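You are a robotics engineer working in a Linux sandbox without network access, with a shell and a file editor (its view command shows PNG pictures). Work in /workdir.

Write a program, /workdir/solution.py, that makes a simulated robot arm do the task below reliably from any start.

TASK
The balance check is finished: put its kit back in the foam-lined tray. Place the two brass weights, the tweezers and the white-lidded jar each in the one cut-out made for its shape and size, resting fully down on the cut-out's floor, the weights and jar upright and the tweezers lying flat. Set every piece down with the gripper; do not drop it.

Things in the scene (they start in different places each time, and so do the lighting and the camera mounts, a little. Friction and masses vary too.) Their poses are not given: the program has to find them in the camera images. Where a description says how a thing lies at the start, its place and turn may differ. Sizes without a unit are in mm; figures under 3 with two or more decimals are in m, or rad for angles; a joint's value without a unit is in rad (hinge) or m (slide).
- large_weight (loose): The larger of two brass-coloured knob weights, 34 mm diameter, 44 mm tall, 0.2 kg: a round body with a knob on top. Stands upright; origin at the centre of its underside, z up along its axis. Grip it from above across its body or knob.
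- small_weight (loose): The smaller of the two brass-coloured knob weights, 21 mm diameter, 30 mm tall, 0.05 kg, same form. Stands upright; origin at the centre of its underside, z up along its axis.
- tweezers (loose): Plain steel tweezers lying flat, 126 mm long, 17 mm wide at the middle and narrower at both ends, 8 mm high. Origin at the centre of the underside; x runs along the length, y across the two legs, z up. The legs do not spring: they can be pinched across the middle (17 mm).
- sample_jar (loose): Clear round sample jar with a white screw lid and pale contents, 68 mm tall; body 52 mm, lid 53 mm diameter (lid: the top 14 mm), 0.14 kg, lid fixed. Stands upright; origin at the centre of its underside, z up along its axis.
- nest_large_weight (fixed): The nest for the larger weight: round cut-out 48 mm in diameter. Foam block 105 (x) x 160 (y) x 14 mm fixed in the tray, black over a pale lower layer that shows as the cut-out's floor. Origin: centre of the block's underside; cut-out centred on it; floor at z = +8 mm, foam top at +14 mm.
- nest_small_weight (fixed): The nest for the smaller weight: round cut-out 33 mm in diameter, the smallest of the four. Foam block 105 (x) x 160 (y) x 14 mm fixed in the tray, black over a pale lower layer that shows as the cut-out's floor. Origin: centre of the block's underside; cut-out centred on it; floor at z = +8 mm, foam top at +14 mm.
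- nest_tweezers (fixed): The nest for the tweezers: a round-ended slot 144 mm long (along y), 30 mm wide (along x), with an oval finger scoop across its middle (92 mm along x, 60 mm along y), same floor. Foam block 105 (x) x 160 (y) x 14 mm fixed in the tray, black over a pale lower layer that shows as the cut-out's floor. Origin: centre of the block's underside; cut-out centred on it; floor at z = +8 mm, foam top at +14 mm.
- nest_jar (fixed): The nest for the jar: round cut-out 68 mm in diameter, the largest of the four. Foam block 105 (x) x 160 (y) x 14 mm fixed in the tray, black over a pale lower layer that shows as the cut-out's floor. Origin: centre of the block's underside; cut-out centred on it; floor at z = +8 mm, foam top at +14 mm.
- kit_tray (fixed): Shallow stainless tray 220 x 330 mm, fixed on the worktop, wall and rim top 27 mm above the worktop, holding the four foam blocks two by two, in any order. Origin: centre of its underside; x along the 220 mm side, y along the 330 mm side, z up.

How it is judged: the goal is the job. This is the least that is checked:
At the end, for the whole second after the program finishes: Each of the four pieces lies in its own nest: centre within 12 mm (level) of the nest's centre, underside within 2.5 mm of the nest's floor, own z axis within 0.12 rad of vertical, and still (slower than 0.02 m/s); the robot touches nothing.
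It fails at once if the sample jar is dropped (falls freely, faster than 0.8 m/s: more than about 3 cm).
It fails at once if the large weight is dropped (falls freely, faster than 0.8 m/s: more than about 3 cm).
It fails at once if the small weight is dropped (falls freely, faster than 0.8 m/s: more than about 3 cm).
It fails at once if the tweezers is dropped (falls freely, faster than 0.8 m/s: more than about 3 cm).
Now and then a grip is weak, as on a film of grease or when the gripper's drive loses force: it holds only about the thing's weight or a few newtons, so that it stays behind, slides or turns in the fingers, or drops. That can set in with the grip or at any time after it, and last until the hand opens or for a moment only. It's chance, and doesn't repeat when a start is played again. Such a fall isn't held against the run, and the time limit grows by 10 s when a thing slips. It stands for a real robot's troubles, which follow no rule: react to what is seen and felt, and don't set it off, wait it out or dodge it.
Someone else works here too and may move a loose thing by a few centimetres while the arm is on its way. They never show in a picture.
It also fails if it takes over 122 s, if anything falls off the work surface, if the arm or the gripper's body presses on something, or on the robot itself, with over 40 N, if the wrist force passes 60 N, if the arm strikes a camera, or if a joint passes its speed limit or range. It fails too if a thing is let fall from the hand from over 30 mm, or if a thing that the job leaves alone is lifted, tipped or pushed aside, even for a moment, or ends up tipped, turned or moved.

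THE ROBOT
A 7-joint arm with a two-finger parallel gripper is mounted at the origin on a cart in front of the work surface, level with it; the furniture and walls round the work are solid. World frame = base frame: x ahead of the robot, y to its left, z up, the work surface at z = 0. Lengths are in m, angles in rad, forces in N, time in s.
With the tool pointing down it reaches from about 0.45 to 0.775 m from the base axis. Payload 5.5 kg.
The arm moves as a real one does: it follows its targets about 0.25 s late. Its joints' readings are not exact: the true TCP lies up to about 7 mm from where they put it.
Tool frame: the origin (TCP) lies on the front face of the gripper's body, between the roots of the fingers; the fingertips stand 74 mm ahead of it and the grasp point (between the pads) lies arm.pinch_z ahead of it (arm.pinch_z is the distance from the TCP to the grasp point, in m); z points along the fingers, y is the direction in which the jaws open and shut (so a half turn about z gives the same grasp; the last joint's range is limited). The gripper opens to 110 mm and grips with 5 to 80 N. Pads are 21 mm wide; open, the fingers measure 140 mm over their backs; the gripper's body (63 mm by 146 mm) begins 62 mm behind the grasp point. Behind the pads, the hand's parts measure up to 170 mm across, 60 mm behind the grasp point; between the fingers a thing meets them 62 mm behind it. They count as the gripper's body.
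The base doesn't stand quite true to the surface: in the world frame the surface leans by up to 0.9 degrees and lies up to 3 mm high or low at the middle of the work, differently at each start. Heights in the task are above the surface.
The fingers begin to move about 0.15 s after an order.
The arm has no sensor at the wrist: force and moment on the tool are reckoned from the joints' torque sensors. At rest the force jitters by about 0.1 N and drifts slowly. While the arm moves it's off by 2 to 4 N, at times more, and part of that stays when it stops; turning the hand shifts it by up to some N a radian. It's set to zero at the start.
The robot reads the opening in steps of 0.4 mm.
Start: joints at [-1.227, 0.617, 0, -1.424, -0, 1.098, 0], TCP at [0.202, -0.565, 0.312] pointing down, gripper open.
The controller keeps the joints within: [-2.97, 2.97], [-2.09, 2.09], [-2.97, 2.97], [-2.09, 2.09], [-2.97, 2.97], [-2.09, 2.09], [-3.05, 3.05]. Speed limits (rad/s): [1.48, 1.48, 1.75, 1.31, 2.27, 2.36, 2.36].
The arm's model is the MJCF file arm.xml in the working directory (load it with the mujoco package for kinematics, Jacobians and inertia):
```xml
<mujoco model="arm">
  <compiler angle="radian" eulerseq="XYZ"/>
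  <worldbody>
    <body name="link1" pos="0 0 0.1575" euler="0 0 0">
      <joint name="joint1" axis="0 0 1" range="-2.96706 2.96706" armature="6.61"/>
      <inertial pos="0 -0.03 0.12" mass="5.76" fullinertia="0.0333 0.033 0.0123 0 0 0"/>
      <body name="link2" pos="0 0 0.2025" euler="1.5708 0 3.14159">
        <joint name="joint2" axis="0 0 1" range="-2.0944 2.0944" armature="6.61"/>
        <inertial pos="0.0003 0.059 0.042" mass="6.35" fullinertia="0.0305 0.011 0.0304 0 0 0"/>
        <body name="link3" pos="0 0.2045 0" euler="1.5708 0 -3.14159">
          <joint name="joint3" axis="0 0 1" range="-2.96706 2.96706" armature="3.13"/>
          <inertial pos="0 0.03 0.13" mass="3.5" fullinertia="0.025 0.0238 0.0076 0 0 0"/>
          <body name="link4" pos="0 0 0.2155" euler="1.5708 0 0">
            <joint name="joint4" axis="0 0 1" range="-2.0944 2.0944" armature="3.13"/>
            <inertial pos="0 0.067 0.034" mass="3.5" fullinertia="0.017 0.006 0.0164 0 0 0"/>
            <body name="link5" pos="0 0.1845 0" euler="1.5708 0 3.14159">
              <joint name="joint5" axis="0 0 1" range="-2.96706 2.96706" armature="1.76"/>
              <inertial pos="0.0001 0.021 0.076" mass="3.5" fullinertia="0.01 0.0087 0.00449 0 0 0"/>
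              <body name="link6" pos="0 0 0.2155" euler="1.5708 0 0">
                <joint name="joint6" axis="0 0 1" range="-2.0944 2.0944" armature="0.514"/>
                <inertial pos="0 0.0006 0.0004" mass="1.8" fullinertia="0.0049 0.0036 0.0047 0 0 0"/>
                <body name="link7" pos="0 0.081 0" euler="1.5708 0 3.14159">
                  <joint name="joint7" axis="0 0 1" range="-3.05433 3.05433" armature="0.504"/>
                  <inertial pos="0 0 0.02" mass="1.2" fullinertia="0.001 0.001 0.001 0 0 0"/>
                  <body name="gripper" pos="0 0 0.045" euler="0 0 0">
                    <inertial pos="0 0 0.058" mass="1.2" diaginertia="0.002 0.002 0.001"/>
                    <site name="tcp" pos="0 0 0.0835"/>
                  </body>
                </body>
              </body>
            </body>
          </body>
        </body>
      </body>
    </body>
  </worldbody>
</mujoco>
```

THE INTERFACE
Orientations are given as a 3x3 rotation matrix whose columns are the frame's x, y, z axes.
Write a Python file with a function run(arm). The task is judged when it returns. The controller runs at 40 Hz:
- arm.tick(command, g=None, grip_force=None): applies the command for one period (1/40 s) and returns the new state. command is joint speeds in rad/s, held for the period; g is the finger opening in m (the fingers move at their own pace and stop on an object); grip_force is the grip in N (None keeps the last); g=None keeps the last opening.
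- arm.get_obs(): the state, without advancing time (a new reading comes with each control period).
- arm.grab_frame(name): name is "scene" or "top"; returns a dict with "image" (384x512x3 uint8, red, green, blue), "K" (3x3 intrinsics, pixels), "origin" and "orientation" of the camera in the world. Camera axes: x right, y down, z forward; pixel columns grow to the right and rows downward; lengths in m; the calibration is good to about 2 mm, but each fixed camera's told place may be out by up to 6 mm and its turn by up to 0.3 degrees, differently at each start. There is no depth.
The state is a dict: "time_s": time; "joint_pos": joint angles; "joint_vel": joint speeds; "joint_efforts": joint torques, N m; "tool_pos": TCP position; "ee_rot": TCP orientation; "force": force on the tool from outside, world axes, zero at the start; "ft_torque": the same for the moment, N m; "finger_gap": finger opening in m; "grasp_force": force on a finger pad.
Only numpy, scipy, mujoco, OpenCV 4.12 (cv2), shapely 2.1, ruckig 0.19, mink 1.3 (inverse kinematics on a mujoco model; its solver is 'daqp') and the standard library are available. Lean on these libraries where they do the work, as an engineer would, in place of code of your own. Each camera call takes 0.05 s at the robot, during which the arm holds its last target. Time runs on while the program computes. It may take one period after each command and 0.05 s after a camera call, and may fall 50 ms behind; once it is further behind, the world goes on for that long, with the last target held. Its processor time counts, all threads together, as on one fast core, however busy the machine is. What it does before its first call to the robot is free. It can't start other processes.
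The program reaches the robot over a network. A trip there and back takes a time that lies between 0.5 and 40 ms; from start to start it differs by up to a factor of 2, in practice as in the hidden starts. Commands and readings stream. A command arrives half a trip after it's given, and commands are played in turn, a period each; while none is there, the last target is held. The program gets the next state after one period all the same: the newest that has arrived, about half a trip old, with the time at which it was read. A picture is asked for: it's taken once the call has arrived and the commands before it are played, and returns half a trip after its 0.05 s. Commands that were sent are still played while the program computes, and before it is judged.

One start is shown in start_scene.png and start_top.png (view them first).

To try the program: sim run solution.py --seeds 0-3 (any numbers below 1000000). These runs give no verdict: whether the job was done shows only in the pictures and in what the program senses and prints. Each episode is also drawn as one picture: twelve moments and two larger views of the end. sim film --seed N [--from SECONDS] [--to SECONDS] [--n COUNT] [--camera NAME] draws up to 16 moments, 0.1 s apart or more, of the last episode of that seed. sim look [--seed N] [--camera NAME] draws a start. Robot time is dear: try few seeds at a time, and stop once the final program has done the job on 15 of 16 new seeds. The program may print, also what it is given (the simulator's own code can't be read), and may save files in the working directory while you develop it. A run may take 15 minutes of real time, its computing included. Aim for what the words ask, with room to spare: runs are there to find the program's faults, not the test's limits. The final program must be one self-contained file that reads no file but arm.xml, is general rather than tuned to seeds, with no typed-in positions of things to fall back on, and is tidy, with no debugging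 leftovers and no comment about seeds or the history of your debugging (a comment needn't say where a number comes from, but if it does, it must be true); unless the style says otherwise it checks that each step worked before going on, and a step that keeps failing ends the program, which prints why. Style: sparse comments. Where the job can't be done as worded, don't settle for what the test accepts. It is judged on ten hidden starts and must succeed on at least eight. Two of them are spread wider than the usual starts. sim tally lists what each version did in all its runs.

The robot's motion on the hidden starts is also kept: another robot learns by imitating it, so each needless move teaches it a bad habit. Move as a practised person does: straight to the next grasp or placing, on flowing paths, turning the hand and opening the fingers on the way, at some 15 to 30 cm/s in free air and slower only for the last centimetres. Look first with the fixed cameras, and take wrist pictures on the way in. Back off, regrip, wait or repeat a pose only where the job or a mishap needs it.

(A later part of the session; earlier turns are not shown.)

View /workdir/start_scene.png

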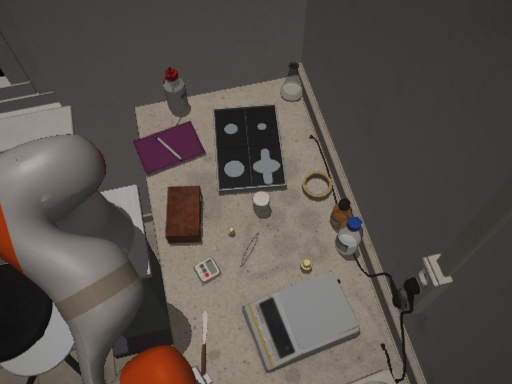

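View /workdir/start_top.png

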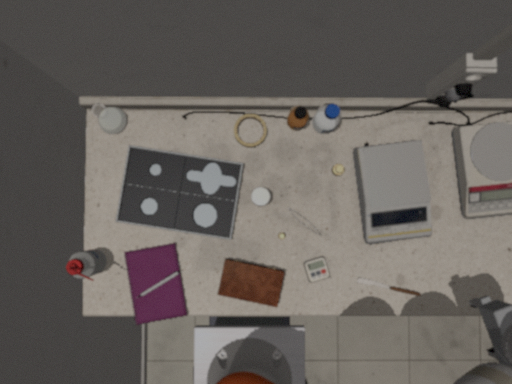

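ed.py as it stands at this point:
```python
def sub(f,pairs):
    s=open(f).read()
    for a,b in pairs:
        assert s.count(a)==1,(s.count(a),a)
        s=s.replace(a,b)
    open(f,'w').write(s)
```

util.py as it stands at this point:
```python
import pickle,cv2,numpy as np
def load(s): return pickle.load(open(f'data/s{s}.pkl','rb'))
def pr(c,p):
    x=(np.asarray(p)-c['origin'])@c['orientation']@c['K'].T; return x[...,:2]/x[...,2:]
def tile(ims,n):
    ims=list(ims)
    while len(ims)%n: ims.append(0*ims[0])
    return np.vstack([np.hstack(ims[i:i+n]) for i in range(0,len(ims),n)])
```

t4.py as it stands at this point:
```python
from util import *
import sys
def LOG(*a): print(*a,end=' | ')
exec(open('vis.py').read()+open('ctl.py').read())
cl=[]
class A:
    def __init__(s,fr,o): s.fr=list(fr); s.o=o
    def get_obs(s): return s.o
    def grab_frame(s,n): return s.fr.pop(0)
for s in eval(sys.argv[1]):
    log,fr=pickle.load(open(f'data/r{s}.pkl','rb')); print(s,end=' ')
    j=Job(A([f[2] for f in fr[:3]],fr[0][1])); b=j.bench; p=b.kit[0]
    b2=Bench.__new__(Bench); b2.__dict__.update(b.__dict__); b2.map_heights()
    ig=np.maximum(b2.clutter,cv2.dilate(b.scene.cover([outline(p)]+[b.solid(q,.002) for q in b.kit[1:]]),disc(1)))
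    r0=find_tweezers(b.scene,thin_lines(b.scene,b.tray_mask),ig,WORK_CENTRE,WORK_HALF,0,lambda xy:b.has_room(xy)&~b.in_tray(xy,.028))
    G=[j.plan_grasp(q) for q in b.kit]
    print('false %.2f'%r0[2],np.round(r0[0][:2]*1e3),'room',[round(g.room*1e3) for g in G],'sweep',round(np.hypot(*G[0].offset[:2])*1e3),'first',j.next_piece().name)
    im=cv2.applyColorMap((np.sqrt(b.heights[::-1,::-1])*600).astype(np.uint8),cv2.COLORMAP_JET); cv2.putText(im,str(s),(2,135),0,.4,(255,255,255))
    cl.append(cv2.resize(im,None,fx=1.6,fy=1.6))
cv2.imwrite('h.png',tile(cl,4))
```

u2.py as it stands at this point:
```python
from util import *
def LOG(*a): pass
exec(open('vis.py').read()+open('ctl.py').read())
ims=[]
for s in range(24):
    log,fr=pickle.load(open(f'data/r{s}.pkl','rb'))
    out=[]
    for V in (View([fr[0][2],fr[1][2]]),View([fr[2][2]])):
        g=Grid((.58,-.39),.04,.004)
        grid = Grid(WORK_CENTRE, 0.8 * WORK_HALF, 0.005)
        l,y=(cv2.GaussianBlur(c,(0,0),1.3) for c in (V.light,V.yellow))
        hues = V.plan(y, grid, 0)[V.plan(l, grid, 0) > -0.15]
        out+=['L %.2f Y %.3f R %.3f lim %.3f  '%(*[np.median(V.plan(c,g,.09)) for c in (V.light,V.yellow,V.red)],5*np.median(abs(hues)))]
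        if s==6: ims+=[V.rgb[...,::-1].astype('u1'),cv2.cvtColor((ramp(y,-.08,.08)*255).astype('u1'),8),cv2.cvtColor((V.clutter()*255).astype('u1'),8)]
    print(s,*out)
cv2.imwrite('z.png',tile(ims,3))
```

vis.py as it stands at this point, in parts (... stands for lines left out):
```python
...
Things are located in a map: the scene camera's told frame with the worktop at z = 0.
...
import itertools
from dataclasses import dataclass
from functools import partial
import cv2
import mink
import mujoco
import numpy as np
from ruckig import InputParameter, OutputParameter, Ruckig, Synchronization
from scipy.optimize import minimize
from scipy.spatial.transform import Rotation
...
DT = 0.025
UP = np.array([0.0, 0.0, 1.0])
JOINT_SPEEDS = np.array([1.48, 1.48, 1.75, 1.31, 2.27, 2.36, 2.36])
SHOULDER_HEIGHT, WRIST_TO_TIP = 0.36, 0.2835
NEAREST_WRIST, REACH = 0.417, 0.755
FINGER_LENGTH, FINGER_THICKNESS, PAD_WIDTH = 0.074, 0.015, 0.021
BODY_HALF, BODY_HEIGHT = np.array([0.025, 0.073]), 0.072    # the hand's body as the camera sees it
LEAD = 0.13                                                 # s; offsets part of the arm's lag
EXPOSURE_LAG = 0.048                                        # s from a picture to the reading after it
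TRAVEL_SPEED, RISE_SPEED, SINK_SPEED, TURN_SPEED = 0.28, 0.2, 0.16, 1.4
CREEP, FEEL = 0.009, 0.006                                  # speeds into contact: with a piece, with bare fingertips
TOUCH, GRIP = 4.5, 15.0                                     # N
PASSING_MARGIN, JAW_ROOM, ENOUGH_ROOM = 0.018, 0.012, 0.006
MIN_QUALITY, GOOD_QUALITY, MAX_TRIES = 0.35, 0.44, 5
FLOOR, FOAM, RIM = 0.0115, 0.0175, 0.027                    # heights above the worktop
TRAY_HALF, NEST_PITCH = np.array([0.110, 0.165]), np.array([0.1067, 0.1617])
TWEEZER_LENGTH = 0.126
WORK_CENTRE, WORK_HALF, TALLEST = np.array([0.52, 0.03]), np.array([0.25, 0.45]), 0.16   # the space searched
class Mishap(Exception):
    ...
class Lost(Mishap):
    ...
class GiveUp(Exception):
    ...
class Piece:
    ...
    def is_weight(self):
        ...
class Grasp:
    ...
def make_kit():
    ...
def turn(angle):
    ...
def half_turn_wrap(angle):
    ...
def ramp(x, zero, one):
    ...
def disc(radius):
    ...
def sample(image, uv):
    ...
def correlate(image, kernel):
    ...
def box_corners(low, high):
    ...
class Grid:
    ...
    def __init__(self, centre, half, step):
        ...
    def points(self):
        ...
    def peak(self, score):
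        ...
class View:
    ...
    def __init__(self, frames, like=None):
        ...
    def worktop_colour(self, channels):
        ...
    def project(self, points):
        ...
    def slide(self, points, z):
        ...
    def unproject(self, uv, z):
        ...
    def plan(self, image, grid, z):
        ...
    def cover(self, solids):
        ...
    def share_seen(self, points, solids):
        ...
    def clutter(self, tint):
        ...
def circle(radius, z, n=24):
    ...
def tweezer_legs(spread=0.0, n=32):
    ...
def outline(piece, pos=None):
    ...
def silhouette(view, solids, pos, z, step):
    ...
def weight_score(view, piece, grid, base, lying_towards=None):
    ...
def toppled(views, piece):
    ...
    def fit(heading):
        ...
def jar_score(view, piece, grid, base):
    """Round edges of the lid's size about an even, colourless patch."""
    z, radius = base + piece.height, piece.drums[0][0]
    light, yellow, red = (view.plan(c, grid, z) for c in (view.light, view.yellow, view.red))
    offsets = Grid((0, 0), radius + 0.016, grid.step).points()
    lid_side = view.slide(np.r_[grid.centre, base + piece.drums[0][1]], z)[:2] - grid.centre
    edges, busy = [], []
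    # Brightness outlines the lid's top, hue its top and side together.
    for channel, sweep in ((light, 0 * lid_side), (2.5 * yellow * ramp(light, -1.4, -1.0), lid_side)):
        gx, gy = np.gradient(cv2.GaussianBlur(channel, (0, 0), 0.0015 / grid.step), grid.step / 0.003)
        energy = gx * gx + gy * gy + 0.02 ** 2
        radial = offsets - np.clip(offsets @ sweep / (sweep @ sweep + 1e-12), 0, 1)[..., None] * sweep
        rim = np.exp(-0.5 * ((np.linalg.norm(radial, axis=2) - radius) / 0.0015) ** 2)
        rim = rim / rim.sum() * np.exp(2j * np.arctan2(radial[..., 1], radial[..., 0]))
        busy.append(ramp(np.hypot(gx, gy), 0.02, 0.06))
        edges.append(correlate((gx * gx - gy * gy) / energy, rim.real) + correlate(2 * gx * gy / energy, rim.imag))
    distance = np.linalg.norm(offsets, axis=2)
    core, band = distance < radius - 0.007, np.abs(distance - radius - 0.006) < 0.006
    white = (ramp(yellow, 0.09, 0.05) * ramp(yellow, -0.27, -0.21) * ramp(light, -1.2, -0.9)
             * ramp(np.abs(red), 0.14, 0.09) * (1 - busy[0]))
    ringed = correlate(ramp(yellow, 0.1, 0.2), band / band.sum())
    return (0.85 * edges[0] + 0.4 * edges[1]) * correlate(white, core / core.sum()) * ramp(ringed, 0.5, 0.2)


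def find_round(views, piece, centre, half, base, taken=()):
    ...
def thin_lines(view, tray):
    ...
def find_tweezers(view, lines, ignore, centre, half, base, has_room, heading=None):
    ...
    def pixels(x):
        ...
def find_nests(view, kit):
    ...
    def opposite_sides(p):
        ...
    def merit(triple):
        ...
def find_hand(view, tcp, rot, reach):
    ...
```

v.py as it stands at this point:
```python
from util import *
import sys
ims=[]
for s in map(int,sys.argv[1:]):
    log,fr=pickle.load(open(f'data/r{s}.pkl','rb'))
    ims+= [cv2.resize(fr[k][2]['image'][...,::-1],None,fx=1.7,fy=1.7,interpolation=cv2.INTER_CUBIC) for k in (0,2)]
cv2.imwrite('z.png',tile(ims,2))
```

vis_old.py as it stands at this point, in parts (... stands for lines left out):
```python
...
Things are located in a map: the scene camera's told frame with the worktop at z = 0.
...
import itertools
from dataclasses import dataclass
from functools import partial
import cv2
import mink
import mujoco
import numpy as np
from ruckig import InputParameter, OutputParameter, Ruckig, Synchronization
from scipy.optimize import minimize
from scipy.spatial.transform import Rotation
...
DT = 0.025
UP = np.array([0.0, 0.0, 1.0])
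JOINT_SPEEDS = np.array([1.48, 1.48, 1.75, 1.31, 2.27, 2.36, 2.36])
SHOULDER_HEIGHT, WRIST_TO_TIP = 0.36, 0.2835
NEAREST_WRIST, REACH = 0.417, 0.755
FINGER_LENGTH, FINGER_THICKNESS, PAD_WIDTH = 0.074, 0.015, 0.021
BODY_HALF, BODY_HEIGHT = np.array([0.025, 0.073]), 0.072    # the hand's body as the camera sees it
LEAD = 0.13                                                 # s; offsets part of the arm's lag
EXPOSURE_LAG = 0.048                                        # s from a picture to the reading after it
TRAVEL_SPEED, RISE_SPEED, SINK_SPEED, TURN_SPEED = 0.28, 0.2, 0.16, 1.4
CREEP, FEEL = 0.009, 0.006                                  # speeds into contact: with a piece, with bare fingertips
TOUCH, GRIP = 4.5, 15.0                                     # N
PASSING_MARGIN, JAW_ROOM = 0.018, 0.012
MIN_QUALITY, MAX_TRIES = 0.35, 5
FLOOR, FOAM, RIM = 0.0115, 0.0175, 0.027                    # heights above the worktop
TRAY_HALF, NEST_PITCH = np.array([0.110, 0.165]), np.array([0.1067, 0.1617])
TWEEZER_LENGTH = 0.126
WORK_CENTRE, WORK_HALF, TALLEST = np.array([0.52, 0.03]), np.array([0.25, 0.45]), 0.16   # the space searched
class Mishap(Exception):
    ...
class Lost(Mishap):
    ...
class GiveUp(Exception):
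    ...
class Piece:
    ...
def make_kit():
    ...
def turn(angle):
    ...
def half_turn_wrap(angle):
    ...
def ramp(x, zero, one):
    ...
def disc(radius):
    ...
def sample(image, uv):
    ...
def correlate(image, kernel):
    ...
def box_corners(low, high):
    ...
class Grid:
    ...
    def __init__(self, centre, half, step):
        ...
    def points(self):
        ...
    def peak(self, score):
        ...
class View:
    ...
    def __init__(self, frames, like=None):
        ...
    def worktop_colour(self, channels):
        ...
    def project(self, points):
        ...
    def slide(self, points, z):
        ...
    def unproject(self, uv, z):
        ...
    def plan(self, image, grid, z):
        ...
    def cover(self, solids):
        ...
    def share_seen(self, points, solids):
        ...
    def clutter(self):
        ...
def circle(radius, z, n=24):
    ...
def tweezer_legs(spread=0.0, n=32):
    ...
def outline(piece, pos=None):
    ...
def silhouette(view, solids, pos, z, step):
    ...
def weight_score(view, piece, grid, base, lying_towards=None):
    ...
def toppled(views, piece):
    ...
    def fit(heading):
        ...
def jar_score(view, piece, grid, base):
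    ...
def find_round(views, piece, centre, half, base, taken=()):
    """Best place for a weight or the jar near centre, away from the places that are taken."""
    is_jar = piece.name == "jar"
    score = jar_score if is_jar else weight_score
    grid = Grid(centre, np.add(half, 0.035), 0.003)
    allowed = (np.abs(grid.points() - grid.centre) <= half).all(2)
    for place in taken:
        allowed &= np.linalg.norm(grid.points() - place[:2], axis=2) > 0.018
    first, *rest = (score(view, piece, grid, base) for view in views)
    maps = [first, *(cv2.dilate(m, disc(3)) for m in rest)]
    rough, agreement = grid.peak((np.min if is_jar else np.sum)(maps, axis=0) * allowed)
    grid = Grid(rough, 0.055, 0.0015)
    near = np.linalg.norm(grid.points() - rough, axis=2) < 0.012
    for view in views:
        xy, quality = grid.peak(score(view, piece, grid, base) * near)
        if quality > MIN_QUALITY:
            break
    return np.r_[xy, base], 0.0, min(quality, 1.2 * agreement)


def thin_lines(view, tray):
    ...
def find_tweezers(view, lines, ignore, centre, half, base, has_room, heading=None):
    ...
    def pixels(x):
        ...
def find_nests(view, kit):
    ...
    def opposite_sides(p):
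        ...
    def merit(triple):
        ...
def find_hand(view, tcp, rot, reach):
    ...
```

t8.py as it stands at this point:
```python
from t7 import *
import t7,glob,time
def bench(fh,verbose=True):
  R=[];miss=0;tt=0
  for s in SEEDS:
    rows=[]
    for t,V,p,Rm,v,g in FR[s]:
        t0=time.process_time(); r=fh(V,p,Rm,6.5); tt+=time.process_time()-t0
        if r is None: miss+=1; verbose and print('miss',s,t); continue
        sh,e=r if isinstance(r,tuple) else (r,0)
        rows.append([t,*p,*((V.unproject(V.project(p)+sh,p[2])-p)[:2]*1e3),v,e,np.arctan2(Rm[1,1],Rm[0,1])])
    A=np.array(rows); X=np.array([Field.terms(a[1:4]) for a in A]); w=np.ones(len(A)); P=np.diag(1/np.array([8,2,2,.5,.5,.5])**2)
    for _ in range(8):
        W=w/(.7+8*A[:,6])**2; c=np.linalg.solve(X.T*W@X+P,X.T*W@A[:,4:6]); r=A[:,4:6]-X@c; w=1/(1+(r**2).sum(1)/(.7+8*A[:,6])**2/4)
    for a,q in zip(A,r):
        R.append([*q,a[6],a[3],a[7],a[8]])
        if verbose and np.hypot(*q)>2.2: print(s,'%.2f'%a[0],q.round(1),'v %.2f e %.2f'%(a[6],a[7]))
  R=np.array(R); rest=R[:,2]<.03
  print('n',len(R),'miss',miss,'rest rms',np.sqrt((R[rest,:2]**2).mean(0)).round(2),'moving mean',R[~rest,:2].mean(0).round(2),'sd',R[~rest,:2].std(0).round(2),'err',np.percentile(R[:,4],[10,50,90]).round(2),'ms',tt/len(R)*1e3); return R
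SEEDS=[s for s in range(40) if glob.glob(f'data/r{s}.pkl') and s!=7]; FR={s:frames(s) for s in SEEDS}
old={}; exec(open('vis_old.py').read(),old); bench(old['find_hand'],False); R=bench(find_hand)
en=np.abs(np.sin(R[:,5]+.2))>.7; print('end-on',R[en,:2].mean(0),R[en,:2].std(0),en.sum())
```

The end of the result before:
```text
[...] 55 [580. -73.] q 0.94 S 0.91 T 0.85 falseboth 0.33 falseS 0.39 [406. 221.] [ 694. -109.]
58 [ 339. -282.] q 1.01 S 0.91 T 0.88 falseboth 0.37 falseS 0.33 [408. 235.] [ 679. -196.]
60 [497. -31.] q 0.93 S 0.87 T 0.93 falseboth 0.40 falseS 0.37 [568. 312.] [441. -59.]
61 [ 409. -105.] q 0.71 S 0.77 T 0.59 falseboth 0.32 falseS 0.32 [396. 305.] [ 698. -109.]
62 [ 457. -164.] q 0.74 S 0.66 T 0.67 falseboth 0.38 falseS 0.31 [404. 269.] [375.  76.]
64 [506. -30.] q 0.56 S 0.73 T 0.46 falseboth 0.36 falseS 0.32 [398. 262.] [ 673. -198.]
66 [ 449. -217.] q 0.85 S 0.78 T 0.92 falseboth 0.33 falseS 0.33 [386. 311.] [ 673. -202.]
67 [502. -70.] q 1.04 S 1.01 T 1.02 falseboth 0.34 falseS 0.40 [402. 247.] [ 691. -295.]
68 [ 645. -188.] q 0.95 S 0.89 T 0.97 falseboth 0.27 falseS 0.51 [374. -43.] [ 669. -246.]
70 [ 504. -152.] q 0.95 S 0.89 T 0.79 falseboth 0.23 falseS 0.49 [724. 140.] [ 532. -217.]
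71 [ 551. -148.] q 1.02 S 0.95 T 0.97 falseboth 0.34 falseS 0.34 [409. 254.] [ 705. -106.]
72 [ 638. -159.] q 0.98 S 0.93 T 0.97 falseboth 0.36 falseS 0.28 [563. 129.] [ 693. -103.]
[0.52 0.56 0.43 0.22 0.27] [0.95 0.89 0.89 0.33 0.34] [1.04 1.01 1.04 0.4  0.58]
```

```bash
cd /workdir; python - <<'E'
from ed import sub
sub('vis.py',[("""    ringed = correlate(ramp(yellow, 0.1, 0.2), band / band.sum())
    return (0.85 * edges[0] + 0.4 * edges[1]) * correlate(white, core / core.sum()) * ramp(ringed, 0.5, 0.2)
""","""    core, band = core / core.sum(), band / band.sum()
    no_hole = ramp(correlate(ramp(yellow, 0.1, 0.2), band), 0.5, 0.2)
    no_shadow = ramp(correlate(light, core - band), -0.25, 0.0)
    return (0.85 * edges[0] + 0.4 * edges[1]) * correlate(white, core) * no_hole * no_shadow
""")])
E
cat > u9b.py <<'E'
from util import *
def LOG(*a): pass
exec(open('vis.py').read()+open('ctl.py').read())
R=[];D=[];F=[]
for s in range(73):
    log,fr=pickle.load(open(f'data/r{s}.pkl','rb'))
    S,T=View([fr[0][2],fr[1][2]]),View([fr[2][2]]); kit=make_kit(); T.origin[:2]+=(find_nests(S,kit)[0]-find_nests(T,kit)[0]).mean(0)
    pos,_,q=find_round([S,T],kit[1],WORK_CENTRE,WORK_HALF,0); D.append(find_round([T],kit[1],pos,.015,0)[0]-pos)
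    g=Grid(WORK_CENTRE,WORK_HALF+.035,.003); P=g.points(); ok=(abs(P-g.centre)<=WORK_HALF).all(2)&(np.linalg.norm(P,axis=2)<REACH); near=np.linalg.norm(P-pos[:2],axis=2)<.025
    a,b=jar_score(S,kit[1],g,0).clip(0),jar_score(T,kit[1],g,0).clip(0); r=[]
    for d in (2,3):
        c=cv2.dilate(b,disc(d))
        for m in (np.minimum(a,c),np.sqrt(a*c),a**.67*c**.33,np.minimum(a,1.4*c)): r.append(((m*near).max(),(m*ok*~near).max()))
    r.append(((a*near).max(),(a*ok*~near*(P[...,1]<.1)).max())); R.append(r)
R=np.array(R); print('min true',R[...,0].min(0).round(2),'\nmax false',R[...,1].max(0).round(2),'\nmin ratio',(R[...,0]/R[...,1]).min(0).round(2)); print((np.abs(D).max(0)*1e3).round(1),(np.mean(D,0)*1e3).round(1))
E
python u9b.py
```

```text
min true [0.43 0.49 0.52 0.56 0.43 0.49 0.52 0.56 0.56] 
max false [0.39 0.4  0.4  0.42 0.4  0.41 0.41 0.42 0.43] 
min ratio [1.22 1.34 1.37 1.41 1.2  1.34 1.37 1.41 1.74]
[3.3 9.4 0. ] [ 0.1 -0.4  0. ]
```

```bash
cd /workdir; python - <<'E'
from ed import sub
sub('vis.py',[("""    maps = [first, *(cv2.dilate(m, disc(3)) for m in rest)]
""","""    maps = [first, *(1.4 * cv2.dilate(m, disc(3)) for m in rest)]
""")])
E
cat > u10.py <<'E'
from util import *
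def LOG(*a): pass
exec(open('vis.py').read()+open('ctl.py').read())
old={}; exec(open('vis_old.py').read(),old)
def tip(o): return o['tool_pos']+.074*o['ee_rot'][:,2]
ims=[]
for s in range(2,24):
    log,fr=pickle.load(open(f'data/r{s}.pkl','rb')); b=Bench(View([fr[0][2],fr[1][2]]),View([fr[2][2]])); p=b.kit[1]
    for n,bo,f,a in fr[3:]:
        if n!='scene': continue
        t=tip(a)
        if abs(a['finger_gap']-.052)<.003 and a['grasp_force']>10: break
        if np.linalg.norm(t[:2]-p.pos[:2])<.06 and t[2]>.08:
            V=View([f],b.scene); o=old['find_round']([V],p,p.pos,.055,0); r=find_round([V],p,p.pos,.055,0); fl=find_round([V],p,p.pos,.055,0,[r[0]])
            print(s,'old %.2f new %.2f false %.2f'%(o[2],r[2],fl[2]),np.round((r[0]-o[0])[:2]*1e3,1),np.round((r[0]-p.pos)[:2]*1e3,1))
            u=V.project(r[0]+.05*UP).astype(int); im=cv2.resize(f['image'][u[1]-25:u[1]+25,u[0]-25:u[0]+25,::-1],None,fx=4,fy=4,interpolation=cv2.INTER_CUBIC); cv2.putText(im,'%d %.2f'%(s,r[2]),(2,15),0,.5,(0,255,255)); ims.append(im)
cv2.imwrite('z.png',tile(ims,7))
E
python u10.py; python t4.py "range(24,73)" | grep -v "xx" | awk '{print}' | cut -c1-140
```

View /workdir/z.png

View /workdir/h.png

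```text
2 old 0.99 new 0.96 false 0.18 [-0.1 -0.2] [17.  -9.9]
3 old 0.69 new 0.70 false 0.24 [ 0.2 -0.1] [-12.2  20.4]
3 old 0.65 new 0.61 false 0.25 [-0.  -0.4] [-25.3  21.6]
3 old 0.62 new 0.58 false 0.25 [ 0.1 -0.7] [-24.2  19.7]
4 old 0.92 new 0.92 false 0.29 [ 0.2 -0. ] [1.5 0.6]
5 old 0.76 new 0.57 false 0.22 [-0.2  0.3] [-1.1  1.3]
6 old 0.90 new 0.82 false 0.23 [0.1 0.4] [1.1 1.6]
7 old 0.80 new 0.76 false 0.28 [ 0.  -0.5] [ 0.6 -0. ]
8 old 0.93 new 0.50 false 0.25 [-0.5 -1.8] [ 7.9 10.6]
10 old 0.86 new 0.81 false 0.25 [-0.  -0.1] [-0.1 -0.6]
11 old 1.00 new 1.00 false 0.35 [0.1 0.1] [-0.3 -0. ]
12 old 1.00 new 0.98 false 0.24 [ 0.  -0.2] [0.1 0.4]
13 old 0.69 new 0.62 false 0.19 [0.  0.9] [-17.8 -24.2]
14 old 0.90 new 0.63 false 0.31 [0.3 0.1] [-0.2  0.3]
15 old 0.98 new 0.63 false 0.22 [ 0.  -0.1] [-1.  0.]
16 old 0.90 new 0.56 false 0.20 [-0.5  0.1] [19.9 -2.6]
17 old 0.92 new 0.81 false 0.19 [-0.7 -0.7] [-0.6 -1. ]
18 old 0.85 new 0.85 false 0.22 [-0.2 -0.2] [30.3 16.5]
19 old 0.88 new 0.87 false 0.18 [-0.2 -0.3] [-0.   0.6]
20 old 0.49 new 0.35 false 0.22 [-0.  -1.1] [-23.1  14.2]
20 old 0.82 new 0.86 false 0.21 [-0.2 -0.1] [-21.5  14.4]
21 old 1.05 new 0.69 false 0.23 [-0.1 -0.4] [0.  0.3]
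22 old 0.87 new 0.60 false 0.25 [-0.3 -1.6] [-0.7  0.4]
23 old 1.00 new 0.96 false 0.22 [-0.2 -0.4] [21.5 16.4]
24 spot [ 409. -263.    0.] -0.34 q 0.75 | false 0.27 [ 301. -239.] room [15, 59, 23, 16] sweep 14 first tweezers
25 spot [ 474. -111.    0.] 1.01 q 0.77 | false 0.26 [754. -61.] room [19, 18, 21, 17] sweep 0 first tweezers
26 spot [ 479. -197.    0.] 0.52 q 0.66 | false 0.26 [ 360. -245.] room [30, 27, 26, 20] sweep 0 first tweezers
27 spot [ 418. -164.    0.] 0.35 q 0.70 | false 0.27 [ 287. -204.] room [32, 24, 29, 22] sweep 0 first tweezers
28 spot [571. -81.   0.] 1.22 q 0.46 | false 0.23 [ 319. -202.] room [47, 42, 20, 18] sweep 0 first tweezers
29 spot [ 453. -148.    0.] 1.56 q 0.45 | false 0.25 [ 350. -203.] room [11, 47, 18, 18] sweep 0 first tweezers
30 spot [ 413. -116.    0.] -0.99 q 0.56 | false 0.29 [ 297. -167.] room [29, 26, 25, 47] sweep 0 first tweezers
31 spot [548. -18.   0.] -0.10 q 0.76 | false 0.32 [ 344. -189.] room [51, 60, 24, 69] sweep 0 first tweezers
32 spot [435. -32.   0.] -0.07 q 0.78 | false 0.27 [ 338. -254.] room [58, 32, 19, 21] sweep 0 first tweezers
33 spot [428.  21.   0.] -0.57 q 0.66 | false 0.24 [ 385. -337.] room [22, 21, 42, 22] sweep 0 first tweezers
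34 spot [ 553. -110.    0.] -1.21 q 0.65 | false 0.29 [ 293. -212.] room [36, 27, 23, 22] sweep 0 first tweezers
35 spot [ 662. -176.    0.] -1.50 q 0.72 | false 0.30 [ 319. -253.] room [3, 92, 45, 45] sweep 28 first jar
36 spot [495.  -0.   0.] 0.41 q 0.77 | false 0.25 [ 361. -170.] room [29, 22, 33, 21] sweep 0 first tweezers
37 spot [ 548. -134.    0.] -1.34 q 0.61 | false 0.29 [ 353. -208.] room [7, 96, 58, 22] sweep 0 first tweezers
38 spot [ 346. -271.    0.] -1.52 q 0.52 | false 0.39 [ 293. -261.] room [11, 27, 34, 25] sweep 0 first tweezers
39 spot [ 440. -194.    0.] 1.50 q 0.46 | false 0.22 [ 289. -185.] room [25, 19, 18, 22] sweep 0 first tweezers
40 spot [ 395. -138.    0.] 0.89 q 0.67 | false 0.29 [ 314. -227.] room [18, 35, 26, 39] sweep 14 first tweezers
41 spot [ 576. -154.    0.] -1.34 q 0.64 | false 0.36 [ 353. -244.] room [12, 43, 20, 24] sweep 0 first tweezers
42 spot [ 447. -258.    0.] -0.34 q 0.74 | false 0.29 [ 339. -190.] room [10, 24, 30, 14] sweep 14 first tweezers
43 spot [521. -32.   0.] -1.54 q 0.56 | false 0.27 [ 274. -180.] room [45, 46, 20, 42] sweep 0 first tweezers
44 spot [637. -80.   0.] -1.48 q 0.69 | false 0.21 [ 298. -241.] room [9, 53, 18, 49] sweep 0 first tweezers
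45 spot [ 513. -139.    0.] -1.36 q 0.82 | false 0.26 [ 317. -221.] room [66, 52, 16, 26] sweep 0 first tweezers
46 spot [429. -39.   0.] 0.52 q 0.72 | false 0.33 [ 282. -178.] room [20, 54, 23, 45] sweep 0 first tweezers
47 spot [ 453. -231.    0.] -0.43 q 0.67 | false 0.27 [ 332. -177.] room [20, 78, 23, -5] sweep 0 first tweezers
48 spot [521. -23.   0.] -1.00 q 0.68 | false 0.25 [ 361. -209.] room [15, 50, 17, 66] sweep 0 first tweezers
49 spot [ 599. -125.    0.] -1.16 q 0.68 | false 0.17 [ 284. -216.] room [30, 59, 30, 22] sweep 0 first tweezers
50 spot [ 448. -244.    0.] -0.51 q 0.74 | false 0.29 [ 301. -253.] room [7, 22, 39, -1] sweep 0 first tweezers
51 spot [563. -95.   0.] 1.45 q 0.56 | false 0.25 [ 327. -255.] room [50, 44, 19, 19] sweep 0 first tweezers
52 spot [ 476. -256.    0.] -0.23 q 0.47 | false 0.29 [ 297. -187.] room [-3, 21, 19, 23] sweep 14 first jar
53 spot [ 553. -161.    0.] -1.29 q 0.63 | false 0.28 [ 351. -187.] room [75, 26, 26, 16] sweep 0 first tweezers
54 spot [ 376. -250.    0.] -0.37 q 0.74 | false 0.31 [ 319. -164.] room [26, 21, 20, 20] sweep 0 first tweezers
55 spot [ 450. -205.    0.] -1.52 q 0.53 | false 0.29 [ 311. -214.] room [83, 26, 42, 16] sweep 0 first tweezers
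56 spot [640. -69.   0.] -1.10 q 0.69 | false 0.25 [ 312. -247.] room [2, 24, 60, 21] sweep 28 first jar
57 spot [ 516. -277.    0.] 0.09 q 0.72 | false 0.24 [ 333. -207.] room [10, 66, 16, 21] sweep 0 first tweezers
58 spot [531. -55.   0.] -0.27 q 0.64 | false 0.27 [ 292. -146.] room [29, 22, 47, 46] sweep 0 first tweezers
59 spot [ 365. -198.    0.] 0.52 q 0.69 | false 0.31 [ 315. -151.] room [23, 44, 78, 18] sweep 0 first tweezers
60 spot [ 355. -297.    0.] 1.51 q 0.44 | false 0.20 [ 296. -176.] room [13, 54, 40, 41] sweep 14 first jar
61 spot [522. -98.   0.] 1.44 q 0.39 | false 0.29 [ 335. -257.] room [7, 17, 18, 19] sweep 0 first jar
62 spot [ 386. -288.    0.] 1.23 q 0.50 | false 0.29 [ 303. -231.] room [6, 24, 19, 33] sweep 28 first tweezers
63 spot [ 564. -262.    0.] 0.24 q 0.66 | false 0.26 [ 299. -211.] room [0, 48, 67, 34] sweep 28 first jar
64 spot [ 518. -117.    0.] 0.62 q 0.66 | false 0.26 [ 347. -208.] room [27, 25, 21, 60] sweep 0 first tweezers
65 spot [ 631. -184.    0.] -0.97 q 0.53 | false 0.27 [ 280. -173.] room [6, 28, 16, 41] sweep 0 first tweezers
66 spot [ 457. -102.    0.] 1.35 q 0.50 | false 0.28 [ 314. -254.] room [65, 91, 27, 2] sweep 0 first tweezers
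67 spot [ 585. -257.    0.] 0.31 q 0.73 | false 0.31 [ 333. -219.] room [7, 55, 44, -3] sweep 28 first tweezers
68 spot [578. -60.   0.] 1.02 q 0.62 | false 0.27 [ 283. -173.] room [45, 20, 26, 21] sweep 0 first tweezers
69 spot [ 330. -299.    0.] -1.54 q 0.35 | false 0.16 [ 276. -231.] room [3, 20, 23, 74] sweep 28 first jar
70 spot [455.  14.   0.] -0.51 q 0.70 | false 0.32 [407. 294.] room [43, 50, 43, 25] sweep 0 first tweezers
71 spot [ 423. -154.    0.] 1.55 q 0.51 | false 0.29 [ 333. -190.] room [50, 58, 33, 24] sweep 0 first tweezers
72 spot [ 420. -236.    0.] -0.72 q 0.54 | false 0.16 [ 287. -179.] room [25, 21, 53, 62] sweep 0 first tweezers
```

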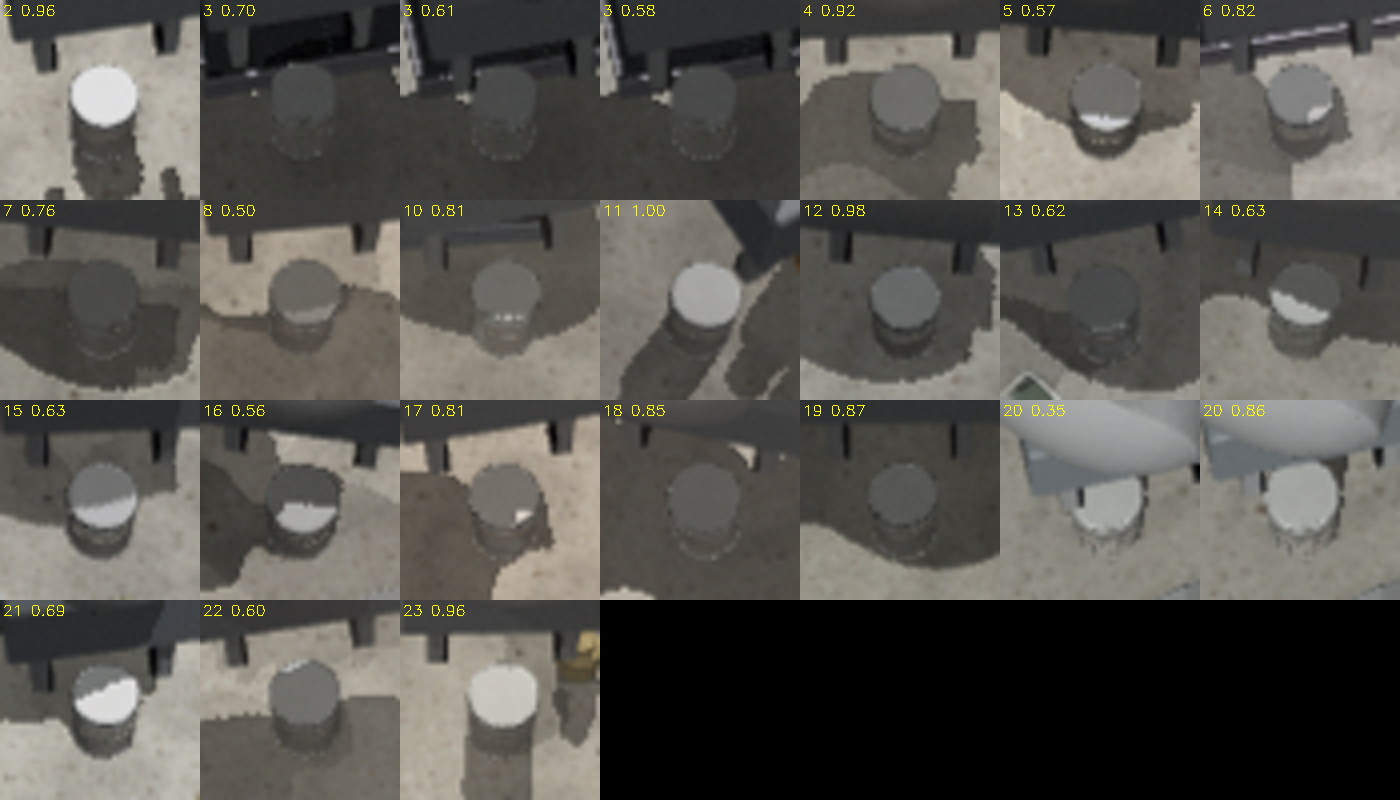

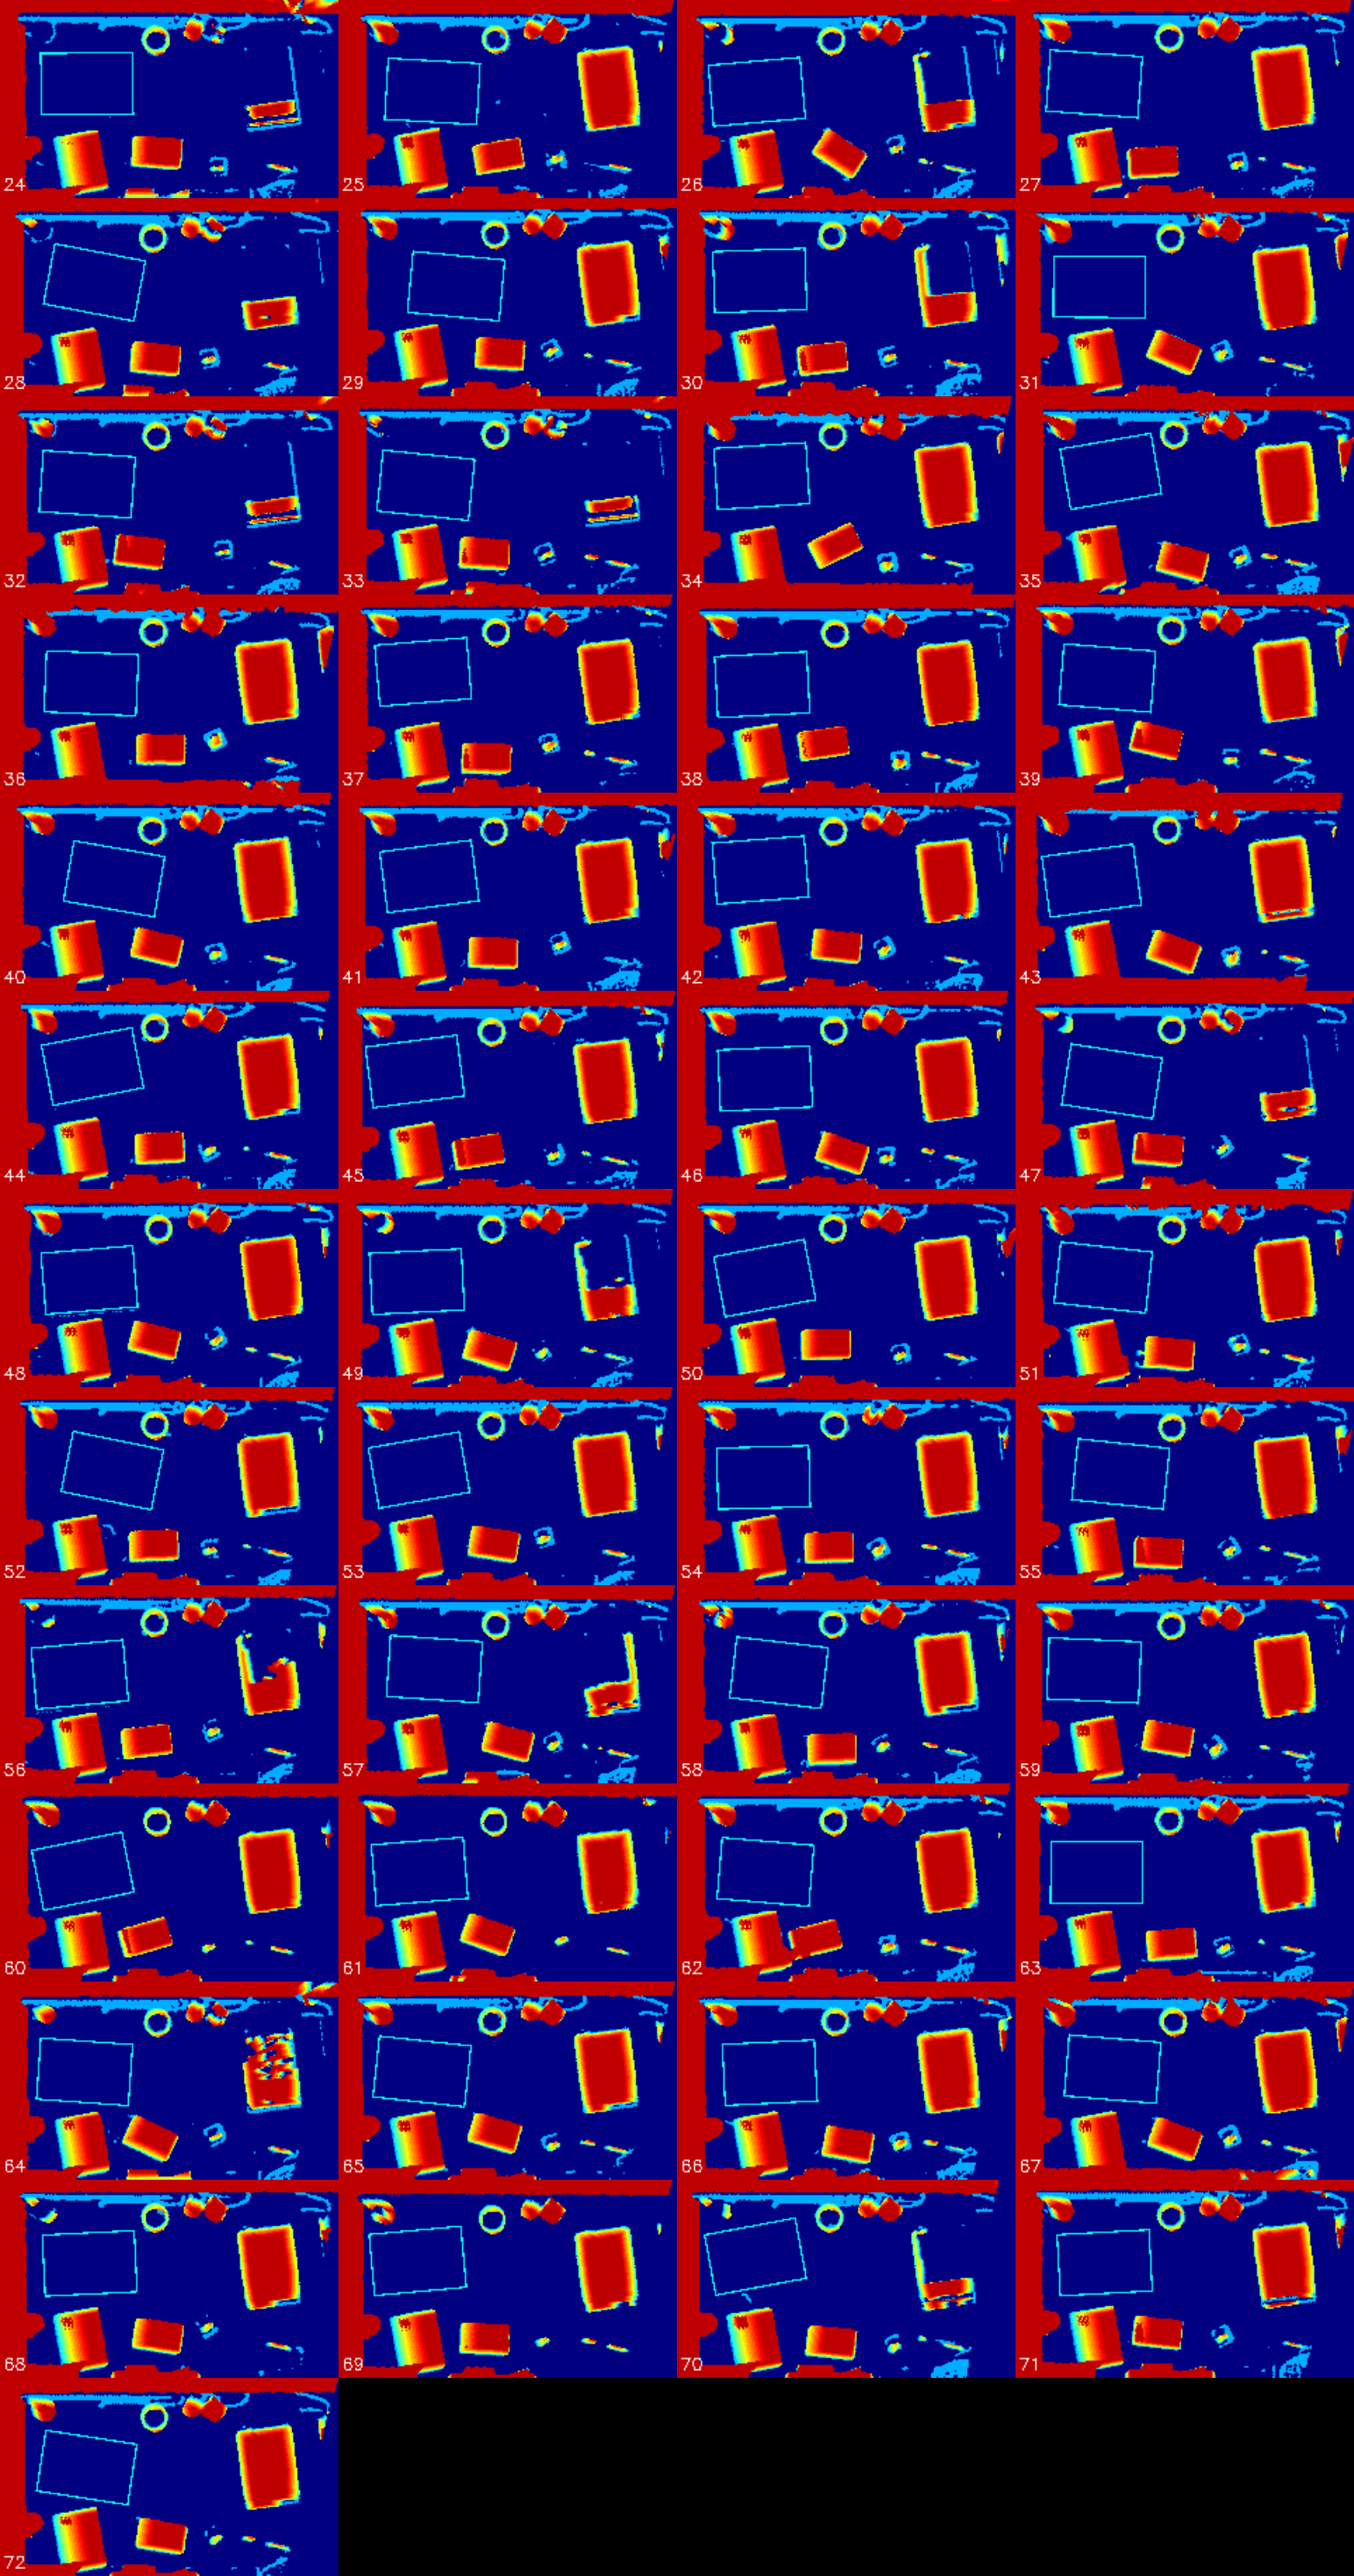

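```bash
cd /workdir; cat > u2.py <<'E'
from util import *
def LOG(*a): pass
exec(open('vis.py').read()+open('ctl.py').read())
ims=[]
for s in (24,26,28,30,32,33,47,49,56,57,64,70,20,25):
    log,fr=pickle.load(open(f'data/r{s}.pkl','rb'))
    out=[];row=[]
    for V in (View([fr[0][2],fr[1][2]]),View([fr[2][2]])):
        g=Grid((.58,-.39),.04,.004); G=Grid((.52,-.25),(.22,.26),.0022)
        tex=cv2.GaussianBlur(np.minimum(np.abs(cv2.GaussianBlur(V.light,(0,0),.7)-cv2.medianBlur(V.light,5)),.03),(0,0),2)
        w=np.median(V.plan(tex,Grid((.52,-.1),.1,.004),0))
        out+=['L %.2f Y %.3f R %.3f T %.4f/%.4f |'%(*[np.median(V.plan(c,g,.09)) for c in (V.light,V.yellow,V.red,tex)],w)]
        row+=[np.clip(V.plan(V.rgb,G,0)*180/np.exp(V.worktop[0]),0,255)[::-1,::-1,::-1].astype('u1'),cv2.cvtColor((np.clip(V.plan(tex,G,0)/w*160,0,255)[::-1,::-1]).astype('u1'),8)]
    print(s,*out); ims+=row
cv2.imwrite('z.png',tile(ims,8))
E
python u2.py
```

View /workdir/z.png

```text
24 L -0.33 Y -0.006 R -0.002 T 0.0012/0.0068 | L -0.24 Y 0.004 R 0.000 T 0.0033/0.0028 |
26 L -0.10 Y -0.033 R -0.014 T 0.0011/0.0095 | L -0.09 Y -0.016 R 0.002 T 0.0027/0.0048 |
28 L -0.11 Y 0.010 R 0.024 T 0.0012/0.0087 | L -0.11 Y 0.006 R 0.016 T 0.0024/0.0048 |
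30 L -0.12 Y -0.072 R -0.030 T 0.0011/0.0095 | L 0.01 Y -0.018 R -0.002 T 0.0023/0.0051 |
32 L -0.32 Y -0.003 R 0.003 T 0.0012/0.0079 | L -0.24 Y 0.003 R 0.000 T 0.0034/0.0040 |
33 L -0.25 Y 0.016 R 0.027 T 0.0015/0.0087 | L -0.20 Y 0.009 R 0.017 T 0.0026/0.0046 |
47 L -0.12 Y -0.007 R 0.014 T 0.0012/0.0089 | L -0.12 Y -0.005 R 0.010 T 0.0030/0.0050 |
49 L -0.11 Y -0.040 R -0.018 T 0.0011/0.0091 | L -0.09 Y -0.021 R -0.000 T 0.0028/0.0049 |
56 L -0.08 Y -0.071 R -0.031 T 0.0012/0.0103 | L -0.02 Y -0.021 R -0.006 T 0.0021/0.0053 |
57 L -0.15 Y -0.016 R 0.009 T 0.0012/0.0088 | L -0.14 Y -0.010 R 0.006 T 0.0028/0.0048 |
64 L -0.30 Y -0.046 R -0.009 T 0.0013/0.0091 | L -0.23 Y -0.008 R -0.001 T 0.0028/0.0039 |
70 L -0.10 Y -0.062 R -0.033 T 0.0013/0.0100 | L -0.06 Y -0.016 R 0.002 T 0.0024/0.0048 |
20 L -0.09 Y -0.068 R -0.032 T 0.0014/0.0099 | L -0.02 Y -0.043 R -0.019 T 0.0026/0.0065 |
25 L -0.07 Y -0.071 R -0.029 T 0.0013/0.0115 | L -0.02 Y -0.042 R -0.020 T 0.0021/0.0055 |
```

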